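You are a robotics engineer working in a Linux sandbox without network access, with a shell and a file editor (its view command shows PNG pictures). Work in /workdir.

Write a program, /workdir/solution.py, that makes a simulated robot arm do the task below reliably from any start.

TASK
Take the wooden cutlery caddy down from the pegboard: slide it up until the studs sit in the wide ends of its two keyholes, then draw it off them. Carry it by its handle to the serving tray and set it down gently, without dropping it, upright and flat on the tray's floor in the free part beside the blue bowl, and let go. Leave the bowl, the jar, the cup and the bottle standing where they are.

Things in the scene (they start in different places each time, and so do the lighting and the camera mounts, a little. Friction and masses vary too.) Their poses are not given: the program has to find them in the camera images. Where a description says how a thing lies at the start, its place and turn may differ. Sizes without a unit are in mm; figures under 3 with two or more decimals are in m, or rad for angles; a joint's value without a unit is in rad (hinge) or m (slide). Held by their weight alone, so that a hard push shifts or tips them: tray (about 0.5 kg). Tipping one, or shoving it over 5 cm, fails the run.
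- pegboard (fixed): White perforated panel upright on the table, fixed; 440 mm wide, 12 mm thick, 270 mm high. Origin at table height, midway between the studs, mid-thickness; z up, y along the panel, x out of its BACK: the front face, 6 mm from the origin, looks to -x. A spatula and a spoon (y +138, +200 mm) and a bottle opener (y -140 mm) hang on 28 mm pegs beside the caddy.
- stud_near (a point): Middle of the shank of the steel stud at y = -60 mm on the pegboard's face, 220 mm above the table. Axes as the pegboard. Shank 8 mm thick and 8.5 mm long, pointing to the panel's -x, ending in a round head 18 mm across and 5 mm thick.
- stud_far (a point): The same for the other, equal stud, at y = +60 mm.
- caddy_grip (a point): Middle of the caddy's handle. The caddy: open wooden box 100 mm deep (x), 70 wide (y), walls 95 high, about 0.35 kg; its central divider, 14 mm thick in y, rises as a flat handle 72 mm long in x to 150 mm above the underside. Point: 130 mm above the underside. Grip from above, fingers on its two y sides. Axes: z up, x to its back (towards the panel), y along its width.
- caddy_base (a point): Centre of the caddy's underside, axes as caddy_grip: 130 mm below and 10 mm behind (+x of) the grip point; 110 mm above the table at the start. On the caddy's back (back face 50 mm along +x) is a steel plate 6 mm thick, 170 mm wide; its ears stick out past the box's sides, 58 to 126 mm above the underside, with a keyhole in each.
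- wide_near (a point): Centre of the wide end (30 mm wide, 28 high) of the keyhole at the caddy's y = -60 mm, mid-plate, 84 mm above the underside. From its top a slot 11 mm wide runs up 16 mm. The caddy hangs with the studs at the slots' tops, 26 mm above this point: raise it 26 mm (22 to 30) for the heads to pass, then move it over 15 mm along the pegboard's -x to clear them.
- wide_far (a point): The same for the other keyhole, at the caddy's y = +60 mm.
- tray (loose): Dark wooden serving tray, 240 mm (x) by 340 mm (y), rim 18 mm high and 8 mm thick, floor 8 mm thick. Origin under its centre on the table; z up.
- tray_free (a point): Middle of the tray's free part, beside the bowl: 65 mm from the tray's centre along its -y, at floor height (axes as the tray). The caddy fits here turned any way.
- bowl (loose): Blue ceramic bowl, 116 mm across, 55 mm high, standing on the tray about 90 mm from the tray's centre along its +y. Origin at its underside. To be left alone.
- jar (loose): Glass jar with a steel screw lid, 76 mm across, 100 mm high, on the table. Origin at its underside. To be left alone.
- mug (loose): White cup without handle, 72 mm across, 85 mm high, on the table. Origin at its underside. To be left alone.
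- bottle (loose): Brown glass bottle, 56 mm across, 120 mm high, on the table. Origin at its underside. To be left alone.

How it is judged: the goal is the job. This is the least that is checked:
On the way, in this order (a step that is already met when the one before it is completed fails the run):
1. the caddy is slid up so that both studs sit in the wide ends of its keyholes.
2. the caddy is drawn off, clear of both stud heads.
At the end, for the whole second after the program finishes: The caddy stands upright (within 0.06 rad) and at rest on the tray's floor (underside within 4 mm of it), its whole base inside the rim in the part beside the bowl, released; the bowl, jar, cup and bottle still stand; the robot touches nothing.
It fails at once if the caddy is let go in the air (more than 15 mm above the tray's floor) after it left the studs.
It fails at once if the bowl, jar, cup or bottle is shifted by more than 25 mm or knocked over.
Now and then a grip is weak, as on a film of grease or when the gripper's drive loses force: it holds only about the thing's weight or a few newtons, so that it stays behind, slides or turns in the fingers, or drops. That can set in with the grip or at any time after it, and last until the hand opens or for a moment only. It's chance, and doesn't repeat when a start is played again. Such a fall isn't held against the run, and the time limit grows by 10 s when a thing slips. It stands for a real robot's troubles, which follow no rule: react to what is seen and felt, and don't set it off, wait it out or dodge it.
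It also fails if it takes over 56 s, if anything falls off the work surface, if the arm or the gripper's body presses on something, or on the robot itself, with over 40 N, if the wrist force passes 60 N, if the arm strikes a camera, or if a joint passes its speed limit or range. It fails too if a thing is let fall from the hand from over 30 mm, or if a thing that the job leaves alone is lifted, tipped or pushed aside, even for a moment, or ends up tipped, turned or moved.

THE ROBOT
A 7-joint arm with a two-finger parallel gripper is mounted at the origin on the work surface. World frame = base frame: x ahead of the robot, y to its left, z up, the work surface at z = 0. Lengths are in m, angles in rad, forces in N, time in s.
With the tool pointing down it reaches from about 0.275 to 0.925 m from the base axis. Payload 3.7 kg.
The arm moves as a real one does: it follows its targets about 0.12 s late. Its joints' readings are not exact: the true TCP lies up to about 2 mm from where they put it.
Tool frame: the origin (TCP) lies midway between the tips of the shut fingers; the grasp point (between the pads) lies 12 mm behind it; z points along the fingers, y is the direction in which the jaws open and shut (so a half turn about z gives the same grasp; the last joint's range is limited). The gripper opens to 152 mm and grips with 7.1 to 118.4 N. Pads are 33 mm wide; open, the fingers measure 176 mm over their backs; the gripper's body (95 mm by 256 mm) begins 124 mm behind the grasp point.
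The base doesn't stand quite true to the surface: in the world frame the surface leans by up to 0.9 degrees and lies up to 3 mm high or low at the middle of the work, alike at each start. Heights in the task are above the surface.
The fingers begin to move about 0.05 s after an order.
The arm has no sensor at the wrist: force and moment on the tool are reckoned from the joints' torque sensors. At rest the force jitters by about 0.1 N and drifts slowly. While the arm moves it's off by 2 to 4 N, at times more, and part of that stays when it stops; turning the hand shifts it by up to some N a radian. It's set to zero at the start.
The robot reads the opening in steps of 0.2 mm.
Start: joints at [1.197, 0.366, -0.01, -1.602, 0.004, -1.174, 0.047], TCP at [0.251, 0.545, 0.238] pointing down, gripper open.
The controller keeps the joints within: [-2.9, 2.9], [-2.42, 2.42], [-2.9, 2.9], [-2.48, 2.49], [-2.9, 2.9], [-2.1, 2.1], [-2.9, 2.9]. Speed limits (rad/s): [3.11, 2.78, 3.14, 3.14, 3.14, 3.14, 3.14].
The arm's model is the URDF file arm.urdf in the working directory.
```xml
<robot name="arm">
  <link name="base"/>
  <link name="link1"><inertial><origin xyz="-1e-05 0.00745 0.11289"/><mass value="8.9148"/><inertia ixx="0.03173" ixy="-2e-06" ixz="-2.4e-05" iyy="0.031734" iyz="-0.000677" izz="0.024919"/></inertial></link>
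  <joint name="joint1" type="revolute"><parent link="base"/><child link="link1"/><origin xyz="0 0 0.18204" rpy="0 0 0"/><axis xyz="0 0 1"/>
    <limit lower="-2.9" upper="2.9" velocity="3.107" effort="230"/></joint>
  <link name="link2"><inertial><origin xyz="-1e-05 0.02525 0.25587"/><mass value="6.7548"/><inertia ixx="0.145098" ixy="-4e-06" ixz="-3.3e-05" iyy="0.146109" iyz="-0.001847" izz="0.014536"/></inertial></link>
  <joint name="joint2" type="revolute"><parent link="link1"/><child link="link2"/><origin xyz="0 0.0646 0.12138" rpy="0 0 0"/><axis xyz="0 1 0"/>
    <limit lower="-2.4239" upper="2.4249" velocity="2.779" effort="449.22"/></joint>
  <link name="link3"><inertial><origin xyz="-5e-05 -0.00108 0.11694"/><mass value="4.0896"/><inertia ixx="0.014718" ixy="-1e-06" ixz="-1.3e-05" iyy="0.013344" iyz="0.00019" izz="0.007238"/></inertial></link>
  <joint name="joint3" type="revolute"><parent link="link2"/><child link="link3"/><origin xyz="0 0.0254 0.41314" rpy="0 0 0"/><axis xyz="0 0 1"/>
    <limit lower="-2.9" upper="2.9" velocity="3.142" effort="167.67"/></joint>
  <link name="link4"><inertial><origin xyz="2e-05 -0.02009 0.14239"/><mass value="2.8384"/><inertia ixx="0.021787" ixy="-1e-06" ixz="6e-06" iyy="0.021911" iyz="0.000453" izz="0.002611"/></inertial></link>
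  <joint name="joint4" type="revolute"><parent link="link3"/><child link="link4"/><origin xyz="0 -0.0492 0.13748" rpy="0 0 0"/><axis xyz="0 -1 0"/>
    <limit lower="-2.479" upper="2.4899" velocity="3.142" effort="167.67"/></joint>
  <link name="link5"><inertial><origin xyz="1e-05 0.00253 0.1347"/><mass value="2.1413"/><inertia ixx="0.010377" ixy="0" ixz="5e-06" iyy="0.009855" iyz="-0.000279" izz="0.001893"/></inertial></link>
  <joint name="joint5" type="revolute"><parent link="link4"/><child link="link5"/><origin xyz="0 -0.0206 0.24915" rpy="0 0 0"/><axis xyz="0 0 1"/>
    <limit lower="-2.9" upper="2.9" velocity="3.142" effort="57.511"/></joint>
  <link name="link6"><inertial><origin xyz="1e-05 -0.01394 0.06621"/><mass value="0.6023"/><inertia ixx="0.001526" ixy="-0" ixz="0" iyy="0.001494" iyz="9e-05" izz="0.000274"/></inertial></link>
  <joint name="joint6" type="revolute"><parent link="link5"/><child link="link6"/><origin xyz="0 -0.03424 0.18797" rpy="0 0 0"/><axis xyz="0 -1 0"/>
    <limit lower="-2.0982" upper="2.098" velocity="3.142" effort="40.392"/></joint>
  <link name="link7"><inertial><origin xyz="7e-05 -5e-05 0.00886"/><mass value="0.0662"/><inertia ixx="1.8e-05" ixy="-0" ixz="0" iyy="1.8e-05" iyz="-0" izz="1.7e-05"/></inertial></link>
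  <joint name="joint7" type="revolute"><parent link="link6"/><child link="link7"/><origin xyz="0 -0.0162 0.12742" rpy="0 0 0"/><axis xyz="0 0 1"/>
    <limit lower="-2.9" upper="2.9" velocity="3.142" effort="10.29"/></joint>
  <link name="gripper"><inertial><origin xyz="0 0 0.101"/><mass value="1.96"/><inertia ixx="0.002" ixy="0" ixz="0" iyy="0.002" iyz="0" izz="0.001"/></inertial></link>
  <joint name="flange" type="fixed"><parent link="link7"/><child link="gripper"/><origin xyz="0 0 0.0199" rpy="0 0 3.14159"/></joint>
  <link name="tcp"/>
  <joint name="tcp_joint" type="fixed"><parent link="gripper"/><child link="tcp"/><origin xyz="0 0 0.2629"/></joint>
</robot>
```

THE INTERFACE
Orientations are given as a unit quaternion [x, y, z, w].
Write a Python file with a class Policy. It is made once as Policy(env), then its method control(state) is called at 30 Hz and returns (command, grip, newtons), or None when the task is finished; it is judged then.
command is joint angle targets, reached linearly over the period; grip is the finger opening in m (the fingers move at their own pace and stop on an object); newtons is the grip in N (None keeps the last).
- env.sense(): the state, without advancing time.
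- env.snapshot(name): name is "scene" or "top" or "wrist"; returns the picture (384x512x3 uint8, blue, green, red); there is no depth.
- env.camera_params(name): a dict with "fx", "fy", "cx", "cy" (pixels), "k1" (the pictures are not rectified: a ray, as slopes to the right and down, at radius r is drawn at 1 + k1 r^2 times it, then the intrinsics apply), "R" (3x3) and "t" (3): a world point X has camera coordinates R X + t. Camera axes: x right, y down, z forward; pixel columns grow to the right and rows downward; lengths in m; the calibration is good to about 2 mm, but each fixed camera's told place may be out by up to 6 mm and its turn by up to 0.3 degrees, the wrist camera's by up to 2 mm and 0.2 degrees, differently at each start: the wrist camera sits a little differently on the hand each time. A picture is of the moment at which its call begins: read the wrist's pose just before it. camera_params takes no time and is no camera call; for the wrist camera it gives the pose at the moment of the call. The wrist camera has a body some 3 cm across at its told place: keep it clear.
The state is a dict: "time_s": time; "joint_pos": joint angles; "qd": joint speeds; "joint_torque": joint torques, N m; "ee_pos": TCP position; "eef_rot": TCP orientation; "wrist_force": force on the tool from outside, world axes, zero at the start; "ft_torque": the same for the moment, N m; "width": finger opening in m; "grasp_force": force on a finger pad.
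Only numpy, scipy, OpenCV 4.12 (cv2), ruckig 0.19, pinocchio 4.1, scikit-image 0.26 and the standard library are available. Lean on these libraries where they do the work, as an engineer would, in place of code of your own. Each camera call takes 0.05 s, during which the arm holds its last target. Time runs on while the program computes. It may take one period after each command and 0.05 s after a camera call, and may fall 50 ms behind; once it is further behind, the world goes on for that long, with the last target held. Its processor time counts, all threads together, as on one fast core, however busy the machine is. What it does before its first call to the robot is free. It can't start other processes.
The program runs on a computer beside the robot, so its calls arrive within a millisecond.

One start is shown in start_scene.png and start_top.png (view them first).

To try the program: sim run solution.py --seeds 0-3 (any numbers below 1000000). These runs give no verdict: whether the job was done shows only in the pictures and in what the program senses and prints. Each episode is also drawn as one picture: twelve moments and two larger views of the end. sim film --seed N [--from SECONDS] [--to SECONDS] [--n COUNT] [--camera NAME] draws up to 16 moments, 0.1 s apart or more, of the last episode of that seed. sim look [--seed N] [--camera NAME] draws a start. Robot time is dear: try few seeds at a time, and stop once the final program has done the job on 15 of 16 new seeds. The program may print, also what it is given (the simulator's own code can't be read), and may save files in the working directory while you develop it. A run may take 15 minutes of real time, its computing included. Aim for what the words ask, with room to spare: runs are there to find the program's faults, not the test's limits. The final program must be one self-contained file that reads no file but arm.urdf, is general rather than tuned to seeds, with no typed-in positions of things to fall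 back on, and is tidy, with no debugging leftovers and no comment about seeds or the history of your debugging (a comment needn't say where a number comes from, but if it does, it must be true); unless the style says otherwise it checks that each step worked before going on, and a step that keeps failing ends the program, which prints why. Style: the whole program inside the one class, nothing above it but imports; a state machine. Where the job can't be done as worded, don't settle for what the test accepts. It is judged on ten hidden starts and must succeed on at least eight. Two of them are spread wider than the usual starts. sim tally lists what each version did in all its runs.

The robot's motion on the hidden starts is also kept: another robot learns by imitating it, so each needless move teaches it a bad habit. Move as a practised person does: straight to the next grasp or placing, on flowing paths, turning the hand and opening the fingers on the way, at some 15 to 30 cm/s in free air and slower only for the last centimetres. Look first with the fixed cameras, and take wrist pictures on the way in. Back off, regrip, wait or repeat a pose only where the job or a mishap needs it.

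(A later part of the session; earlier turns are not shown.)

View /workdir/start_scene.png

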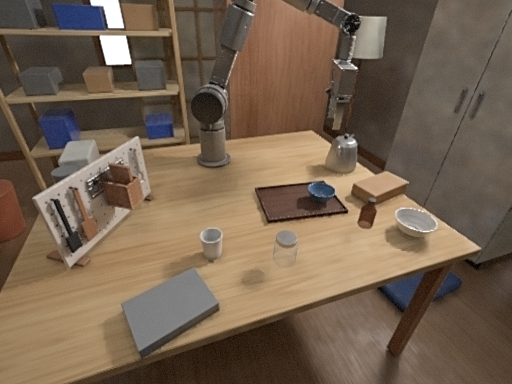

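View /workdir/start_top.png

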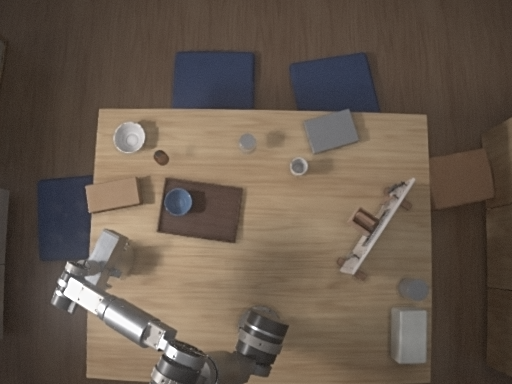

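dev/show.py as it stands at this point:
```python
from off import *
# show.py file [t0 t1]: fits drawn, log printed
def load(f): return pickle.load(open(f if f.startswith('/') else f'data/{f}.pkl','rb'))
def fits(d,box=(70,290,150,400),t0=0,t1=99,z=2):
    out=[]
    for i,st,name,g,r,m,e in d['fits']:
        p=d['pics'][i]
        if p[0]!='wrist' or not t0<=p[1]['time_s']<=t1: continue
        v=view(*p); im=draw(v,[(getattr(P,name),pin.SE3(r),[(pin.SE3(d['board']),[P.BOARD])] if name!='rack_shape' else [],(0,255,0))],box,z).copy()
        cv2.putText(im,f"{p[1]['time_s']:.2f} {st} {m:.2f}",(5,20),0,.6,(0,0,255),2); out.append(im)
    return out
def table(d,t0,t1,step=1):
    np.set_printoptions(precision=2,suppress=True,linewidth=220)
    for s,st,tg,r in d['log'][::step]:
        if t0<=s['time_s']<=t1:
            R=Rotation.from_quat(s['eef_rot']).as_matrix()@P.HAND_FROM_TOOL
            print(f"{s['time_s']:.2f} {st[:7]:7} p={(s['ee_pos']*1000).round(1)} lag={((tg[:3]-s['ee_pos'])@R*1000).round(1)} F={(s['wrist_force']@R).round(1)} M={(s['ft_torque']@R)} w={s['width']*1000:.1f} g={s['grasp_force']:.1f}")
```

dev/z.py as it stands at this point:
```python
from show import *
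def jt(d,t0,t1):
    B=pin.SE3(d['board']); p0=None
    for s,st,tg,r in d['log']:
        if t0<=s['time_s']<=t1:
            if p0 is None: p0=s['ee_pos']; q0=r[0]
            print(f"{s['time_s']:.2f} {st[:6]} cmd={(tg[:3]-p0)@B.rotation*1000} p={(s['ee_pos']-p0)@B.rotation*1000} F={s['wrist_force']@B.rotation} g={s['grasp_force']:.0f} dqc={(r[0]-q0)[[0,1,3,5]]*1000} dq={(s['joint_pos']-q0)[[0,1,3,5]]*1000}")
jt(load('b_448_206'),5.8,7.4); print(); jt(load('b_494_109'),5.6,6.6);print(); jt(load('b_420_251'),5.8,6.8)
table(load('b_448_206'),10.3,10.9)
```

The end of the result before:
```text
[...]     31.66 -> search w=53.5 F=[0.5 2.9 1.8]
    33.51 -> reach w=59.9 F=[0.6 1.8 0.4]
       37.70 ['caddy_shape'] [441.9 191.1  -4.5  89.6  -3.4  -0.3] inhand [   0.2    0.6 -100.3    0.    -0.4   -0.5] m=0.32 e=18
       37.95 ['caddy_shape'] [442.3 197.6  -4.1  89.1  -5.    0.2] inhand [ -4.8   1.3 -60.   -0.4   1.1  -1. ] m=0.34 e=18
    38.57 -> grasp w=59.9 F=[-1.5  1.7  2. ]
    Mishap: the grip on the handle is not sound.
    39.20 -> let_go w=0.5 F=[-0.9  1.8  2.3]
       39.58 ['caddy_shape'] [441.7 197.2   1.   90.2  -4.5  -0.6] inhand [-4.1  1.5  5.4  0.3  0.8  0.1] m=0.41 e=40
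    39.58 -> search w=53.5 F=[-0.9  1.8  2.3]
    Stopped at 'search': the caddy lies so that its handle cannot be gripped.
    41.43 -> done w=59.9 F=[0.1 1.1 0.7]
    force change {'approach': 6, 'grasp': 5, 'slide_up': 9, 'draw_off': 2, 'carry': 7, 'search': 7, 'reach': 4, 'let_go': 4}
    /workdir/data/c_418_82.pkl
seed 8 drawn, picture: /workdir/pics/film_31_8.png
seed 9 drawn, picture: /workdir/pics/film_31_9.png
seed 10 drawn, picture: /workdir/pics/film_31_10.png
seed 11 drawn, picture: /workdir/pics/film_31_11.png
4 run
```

View /workdir/pics/film_31_11.png

```bash
cd /workdir; cat > dev/z.py <<'E'
from show import *
ims=[]
for f in ('c_558_49','c_484_35','c_558_244','c_418_82'):
    d=load(f); idx=[i for i,p in enumerate(d['pics']) if p[0]=='scene'][1:-1]
    for i in idx[:2]:
        ims+= [d['pics'][i-1][3],d['pics'][i][3]]
ims+=fits(load('c_418_82'),box=(0,384,0,512),t0=3.7,t1=3.9,z=1)
cv2.imwrite('pics/z.png',grid(ims,4))
def jt(d,t0,t1):
    B=pin.SE3(d['board']); p0=None
    for s,st,tg,r in d['log']:
        if t0<=s['time_s']<=t1:
            if p0 is None: p0=s['ee_pos']; q0=r[0]
            print(f"{s['time_s']:.2f} {st[:6]} cmd={(tg[:3]-p0)@B.rotation*1000} p={(s['ee_pos']-p0)@B.rotation*1000} F={s['wrist_force']@B.rotation} w={s['width']*1000:.1f}")
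jt(load('c_558_244'),5.3,7.4)
table(load('c_558_49'),17.4,18.3)
E
python dev/z.py
```

View /workdir/pics/z.png

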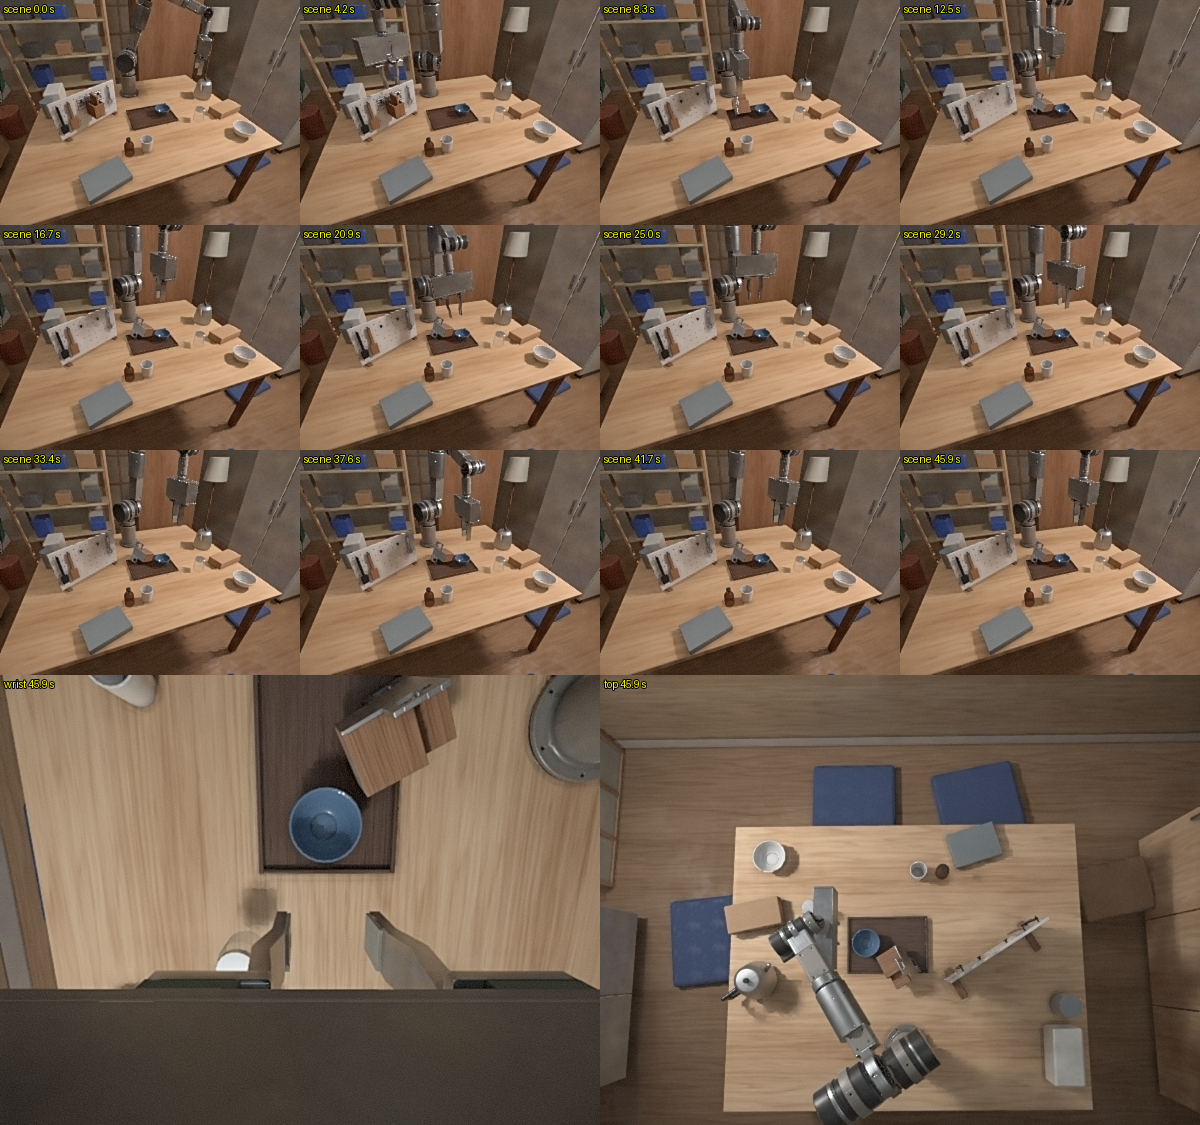

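```text
5.33 approa cmd=[ -1.   -1.2 -13.6] p=[0. 0. 0.] F=[-1.3  2.3  0.6] w=59.9
5.36 approa cmd=[ -1.   -1.2 -15.7] p=[ 0.1 -0.2 -5.2] F=[-0.1  2.2 -0. ] w=59.9
5.39 approa cmd=[ -1.   -1.2 -17.1] p=[ 0.3 -0.3 -9.7] F=[-0.9  2.5 -0.4] w=59.9
5.42 approa cmd=[ -1.   -1.2 -18. ] p=[  0.4  -0.3 -13.6] F=[-2.1  2.5  0.8] w=59.9
5.46 approa cmd=[ -1.   -1.2 -18.5] p=[  0.5  -0.4 -16.8] F=[-1.6  2.5  0.2] w=59.9
5.49 approa cmd=[ -1.   -1.2 -18.6] p=[  0.6  -0.4 -19.2] F=[-1.   1.8  0. ] w=59.9
5.53 approa cmd=[ -1.   -1.2 -18.7] p=[  0.7  -0.5 -20.9] F=[-1.   1.8  0.2] w=59.9
5.56 grasp cmd=[ -1.   -1.2 -18.7] p=[  0.7  -0.6 -21.8] F=[-0.1  1.9  0.3] w=59.9
5.59 grasp cmd=[ -1.   -1.2 -18.7] p=[  0.7  -0.5 -22.2] F=[-0.3  1.6  1.7] w=59.9
5.62 grasp cmd=[ -1.   -1.2 -18.7] p=[  0.6  -0.5 -22.4] F=[0.1 1.7 1.3] w=59.1
5.66 grasp cmd=[ -1.   -1.2 -18.7] p=[  0.6  -0.4 -22.4] F=[0.1 1.6 2. ] w=55.1
5.69 grasp cmd=[ -1.   -1.2 -18.7] p=[  0.6  -0.4 -22.5] F=[0.1 1.6 1.8] w=49.2
5.72 grasp cmd=[ -1.   -1.2 -18.7] p=[  0.6  -0.4 -22.5] F=[0.2 1.8 1.8] w=42.6
5.76 grasp cmd=[ -1.   -1.2 -18.7] p=[  0.6  -0.5 -22.5] F=[0.3 1.7 1.7] w=35.5
5.79 grasp cmd=[ -1.   -1.2 -18.7] p=[  0.6  -0.4 -22.5] F=[0.3 1.7 1.9] w=29.0
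5.83 grasp cmd=[ -1.   -1.2 -18.7] p=[  0.6  -0.4 -22.5] F=[0.3 1.7 1.8] w=25.4
5.86 grasp cmd=[ -1.   -1.2 -18.7] p=[  0.6  -0.4 -22.5] F=[0.2 1.7 1.7] w=22.8
5.89 grasp cmd=[ -1.   -1.2 -18.7] p=[  0.6  -0.5 -22.5] F=[0.1 1.7 1.7] w=19.6
5.92 grasp cmd=[ -1.   -1.2 -18.7] p=[  0.6  -0.6 -22.5] F=[-0.  -2.5  1.9] w=15.9
5.96 grasp cmd=[ -1.   -1.2 -18.7] p=[  0.7  -0.9 -22.5] F=[-1.2 -8.2  5.8] w=13.9
5.99 grasp cmd=[ -1.   -1.2 -18.7] p=[  0.7  -0.9 -22.6] F=[-2.6 -5.4 10.2] w=13.9
6.03 slide_ cmd=[ -1.   -1.2 -18.6] p=[  0.7  -0.9 -22.6] F=[-2.2 -5.2 10.2] w=13.9
6.11 slide_ cmd=[ -1.   -1.2 -18.3] p=[  0.7  -0.9 -22.6] F=[-2.3 -5.3 10.3] w=13.9
6.14 slide_ cmd=[ -1.   -1.3 -17.7] p=[  0.7  -0.9 -22.6] F=[-2.4 -5.3 10.3] w=13.9
6.17 slide_ cmd=[ -1.1  -1.4 -16.7] p=[  0.7  -0.9 -22.6] F=[-2.3 -4.7  8.7] w=13.9
6.21 slide_ cmd=[ -1.1  -1.5 -15.3] p=[  0.7  -1.  -22.4] F=[-1.3 -1.1 -2.9] w=13.9
6.24 slide_ cmd=[ -1.1  -1.6 -13.6] p=[  0.7  -1.  -21.7] F=[-1.4 -0.2 -5.4] w=13.9
6.28 slide_ cmd=[ -1.2  -1.7 -11.7] p=[  0.8  -1.2 -20.4] F=[-1.8  2.7 -4.7] w=13.9
6.31 slide_ cmd=[-1.2 -1.9 -9.7] p=[  0.9  -1.7 -18.8] F=[-2.3  2.  -6.6] w=13.9
6.34 slide_ cmd=[-1.2 -2.1 -7.7] p=[  1.   -2.1 -16.6] F=[-3.   2.  -5.6] w=13.9
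6.38 slide_ cmd=[-1.3 -2.2 -5.7] p=[  1.1  -2.2 -14.3] F=[-3.5  1.2 -5.5] w=13.9
6.41 slide_ cmd=[-1.3 -2.4 -3.7] p=[  1.   -2.  -11.7] F=[-2.8  1.6 -4.9] w=13.9
6.44 slide_ cmd=[-1.3 -2.5 -1.7] p=[ 1.  -1.8 -9.3] F=[-2.6  1.3 -4.9] w=13.9
6.47 slide_ cmd=[-1.4 -2.7  0.3] p=[ 1.  -1.7 -7.1] F=[-1.5  2.6 -4.1] w=13.9
6.51 slide_ cmd=[-1.4 -2.8  2.2] p=[ 1.  -1.6 -4.9] F=[-1.3  2.8 -4.6] w=13.9
6.54 slide_ cmd=[-1.5 -3.   3.9] p=[ 0.9 -1.7 -2.9] F=[-0.6  3.  -4.1] w=13.9
6.58 slide_ cmd=[-1.5 -3.1  5.4] p=[ 0.5 -1.9 -0.9] F=[-0.9  3.2 -4.6] w=13.9
6.61 slide_ cmd=[-1.5 -3.2  6.4] p=[ 0.1 -2.2  0.9] F=[-0.8  3.  -4.2] w=13.9
6.64 slide_ cmd=[-1.5 -3.2  7. ] p=[-0.4 -2.4  2.7] F=[-0.6  2.9 -5.1] w=13.9
6.67 slide_ cmd=[-1.5 -3.2  7.3] p=[-0.8 -2.5  4.3] F=[ 0.   2.6 -5. ] w=13.9
6.71 slide_ cmd=[-1.5 -3.2  7.3] p=[-1.1 -2.6  5.6] F=[-0.4  2.8 -4.8] w=13.9
6.74 slide_ cmd=[-1.5 -3.2  7.3] p=[-1.4 -2.6  6.7] F=[-0.6  2.4 -4.5] w=13.9
6.78 draw_o cmd=[-1.6 -3.2  7.3] p=[-1.5 -2.6  7.5] F=[-0.4  2.5 -4.7] w=13.9
6.86 draw_o cmd=[-1.9 -3.2  7.3] p=[-1.6 -2.8  8.1] F=[-0.3  2.7 -5.4] w=13.9
6.89 draw_o cmd=[-2.4 -3.2  7.3] p=[-1.8 -3.   8.1] F=[-0.3  2.7 -5.3] w=13.9
6.92 draw_o cmd=[-3.4 -3.2  7.3] p=[-2.2 -3.2  8.1] F=[-0.9  2.6 -5.3] w=13.9
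6.96 draw_o cmd=[-4.6 -3.2  7.3] p=[-2.4 -3.3  8.1] F=[ 0.   2.7 -5.4] w=13.9
6.99 draw_o cmd=[-6.1 -3.3  7.3] p=[-2.7 -3.3  8.2] F=[ 0.1  2.7 -5.5] w=13.9
7.03 draw_o cmd=[-7.8 -3.3  7.3] p=[-3.2 -3.3  8.3] F=[ 0.4  3.  -5.6] w=13.9
7.06 draw_o cmd=[-9.4 -3.3  7.3] p=[-3.9 -3.3  8.5] F=[ 1.1  3.2 -8. ] w=13.9
7.09 draw_o cmd=[-11.1  -3.3   7.3] p=[-4.9 -3.5  8.7] F=[ 1.9  3.2 -9.3] w=13.9
7.12 draw_o cmd=[-12.8  -3.4   7.3] p=[-6.2 -3.7  8.7] F=[ 1.6  3.5 -8.9] w=13.9
7.16 draw_o cmd=[-14.4  -3.5   7.3] p=[-7.6 -3.8  8.6] F=[ 0.9  2.9 -7.1] w=13.9
7.19 draw_o cmd=[-16.1  -3.6   7.4] p=[-9.2 -3.7  8.5] F=[ 0.5  2.5 -6.6] w=13.9
7.22 draw_o cmd=[-17.8  -3.7   7.4] p=[-10.9  -3.5   8.4] F=[ 0.2  2.6 -4.3] w=13.9
7.26 draw_o cmd=[-19.7  -3.9   7.4] p=[-12.7  -3.3   8.4] F=[ 0.5  2.8 -3.2] w=13.9
7.29 draw_o cmd=[-22.   -4.2   7.4] p=[-14.5  -3.2   8.3] F=[ 1.1  3.1 -2.5] w=13.9
7.33 draw_o cmd=[-24.7  -4.6   7.4] p=[-16.2  -3.3   8.2] F=[ 0.4  2.5 -2.8] w=13.9
7.36 carry cmd=[-27.9  -5.3   7.5] p=[-18.   -3.5   8. ] F=[ 1.4  2.1 -2.7] w=13.9
17.40 carry   p=[552.6 -30.6 220.4] lag=[ -8.   -1.7 -37.6] F=[-9.8  3.  -1.9] M=[0.01 0.21 0.22] w=13.9 g=24.9
17.43 carry   p=[553.  -27.9 212.9] lag=[ -6.1  -1.7 -38.4] F=[-9.8  2.8 -1.1] M=[0.05 0.26 0.24] w=13.9 g=24.9
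17.47 carry   p=[553.3 -25.6 205.2] lag=[ -4.4  -1.8 -38.6] F=[-10.1   2.6  -1. ] M=[0.07 0.27 0.28] w=13.9 g=24.9
17.55 carry   p=[553.  -22.  186.9] lag=[ -1.5  -1.  -27.8] F=[-9.4  2.5 -3.7] M=[-0.01  0.22  0.23] w=13.9 g=24.9
17.58 carry   p=[552.7 -21.3 181.2] lag=[ -1.7  -1.3 -29. ] F=[-8.5  1.5 -2. ] M=[-0.05  0.15  0.27] w=13.9 g=24.9
17.62 carry   p=[553.  -20.7 175.7] lag=[ -2.   -2.3 -29.8] F=[-8.7  2.8 -2.3] M=[-0.03  0.04  0.25] w=13.9 g=24.9
17.65 carry   p=[553.4 -20.1 170. ] lag=[ -2.3  -3.5 -29.7] F=[-8.1  2.6 -0.6] M=[0.17 0.16 0.26] w=13.9 g=24.9
17.68 carry   p=[553.5 -19.5 163.9] lag=[ -2.3  -4.3 -28.7] F=[-8.5  3.1 -2.2] M=[0.14 0.05 0.28] w=13.9 g=24.9
17.72 set_dow p=[553.2 -18.8 157.8] lag=[ -1.9  -4.2 -26.8] F=[-9.   3.4 -2.3] M=[0.11 0.11 0.24] w=13.9 g=24.9
17.75 set_dow p=[552.6 -18.  151.7] lag=[ -1.3  -3.6 -24.6] F=[-8.5  3.  -3.3] M=[0.06 0.09 0.23] w=13.9 g=24.9
17.78 set_dow p=[551.9 -17.3 145.9] lag=[ -0.6  -2.7 -22.1] F=[-7.9  1.7 -3.2] M=[0.03 0.14 0.24] w=13.9 g=24.9
17.82 set_dow p=[551.2 -16.7 140.7] lag=[ -0.1  -1.9 -19.3] F=[-8.6  3.1 -3.2] M=[0.01 0.14 0.16] w=13.9 g=24.9
17.85 set_dow p=[550.7 -16.2 136. ] lag=[  0.3  -1.3 -16.5] F=[-8.6  3.2 -2.5] M=[0.01 0.19 0.16] w=13.9 g=24.9
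17.88 set_dow p=[550.4 -16.  131.7] lag=[  0.5  -1.  -13.5] F=[-8.7  3.9 -2. ] M=[0.07 0.18 0.15] w=13.9 g=24.9
17.92 set_dow p=[550.  -15.8 127.6] lag=[  0.6  -0.6 -10.3] F=[-9.1  4.1 -3. ] M=[0.09 0.15 0.17] w=13.9 g=24.9
17.95 set_dow p=[549.5 -15.8 124. ] lag=[ 0.6 -0.1 -7.2] F=[-9.5  3.1 -2.7] M=[0.12 0.17 0.26] w=13.9 g=24.9
17.98 set_dow p=[548.8 -15.8 120.7] lag=[ 0.5  0.6 -4.3] F=[-8.1  3.8 -2.9] M=[0.09 0.09 0.17] w=13.9 g=24.9
18.02 set_dow p=[548.  -15.5 118. ] lag=[ 0.7  1.4 -1.9] F=[-9.4  2.9 -3.3] M=[0.03 0.08 0.27] w=13.9 g=24.9
18.05 set_dow p=[547.5 -15.1 116.1] lag=[ 1.1  2.  -0.3] F=[-10.2   2.9  -3.8] M=[-0.02  0.17  0.25] w=13.9 g=24.9
18.08 set_dow p=[547.1 -15.1 114.9] lag=[0. 0. 0.] F=[-7.4  0.5 10.5] M=[-0.51 -0.14  0.24] w=13.9 g=25.0
18.12 release p=[547.  -15.2 114.7] lag=[-0.1  0.1  0.2] F=[-5.8 -4.  32.2] M=[-1.7  -0.53  0.22] w=13.9 g=25.0
18.20 release p=[547.  -15.2 114.7] lag=[-0.1  0.1  0.2] F=[-5.9 -3.8 31.6] M=[-1.62 -0.55  0.22] w=13.9 g=25.0
18.23 release p=[547.1 -15.  114.5] lag=[0.  0.  0.4] F=[-9.3  6.5 -0.6] M=[0.4  0.07 0.23] w=14.7 g=0.0
18.27 release p=[547.1 -15.  114.6] lag=[0.1 0.1 0.4] F=[-7.9  3.6  0.8] M=[ 0.06 -0.09  0.2 ] w=18.8 g=0.0
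18.30 release p=[546.9 -14.8 114.5] lag=[0.2 0.2 0.8] F=[-10.3   2.5  -1.2] M=[-0.16  0.14  0.18] w=24.6 g=0.0
```

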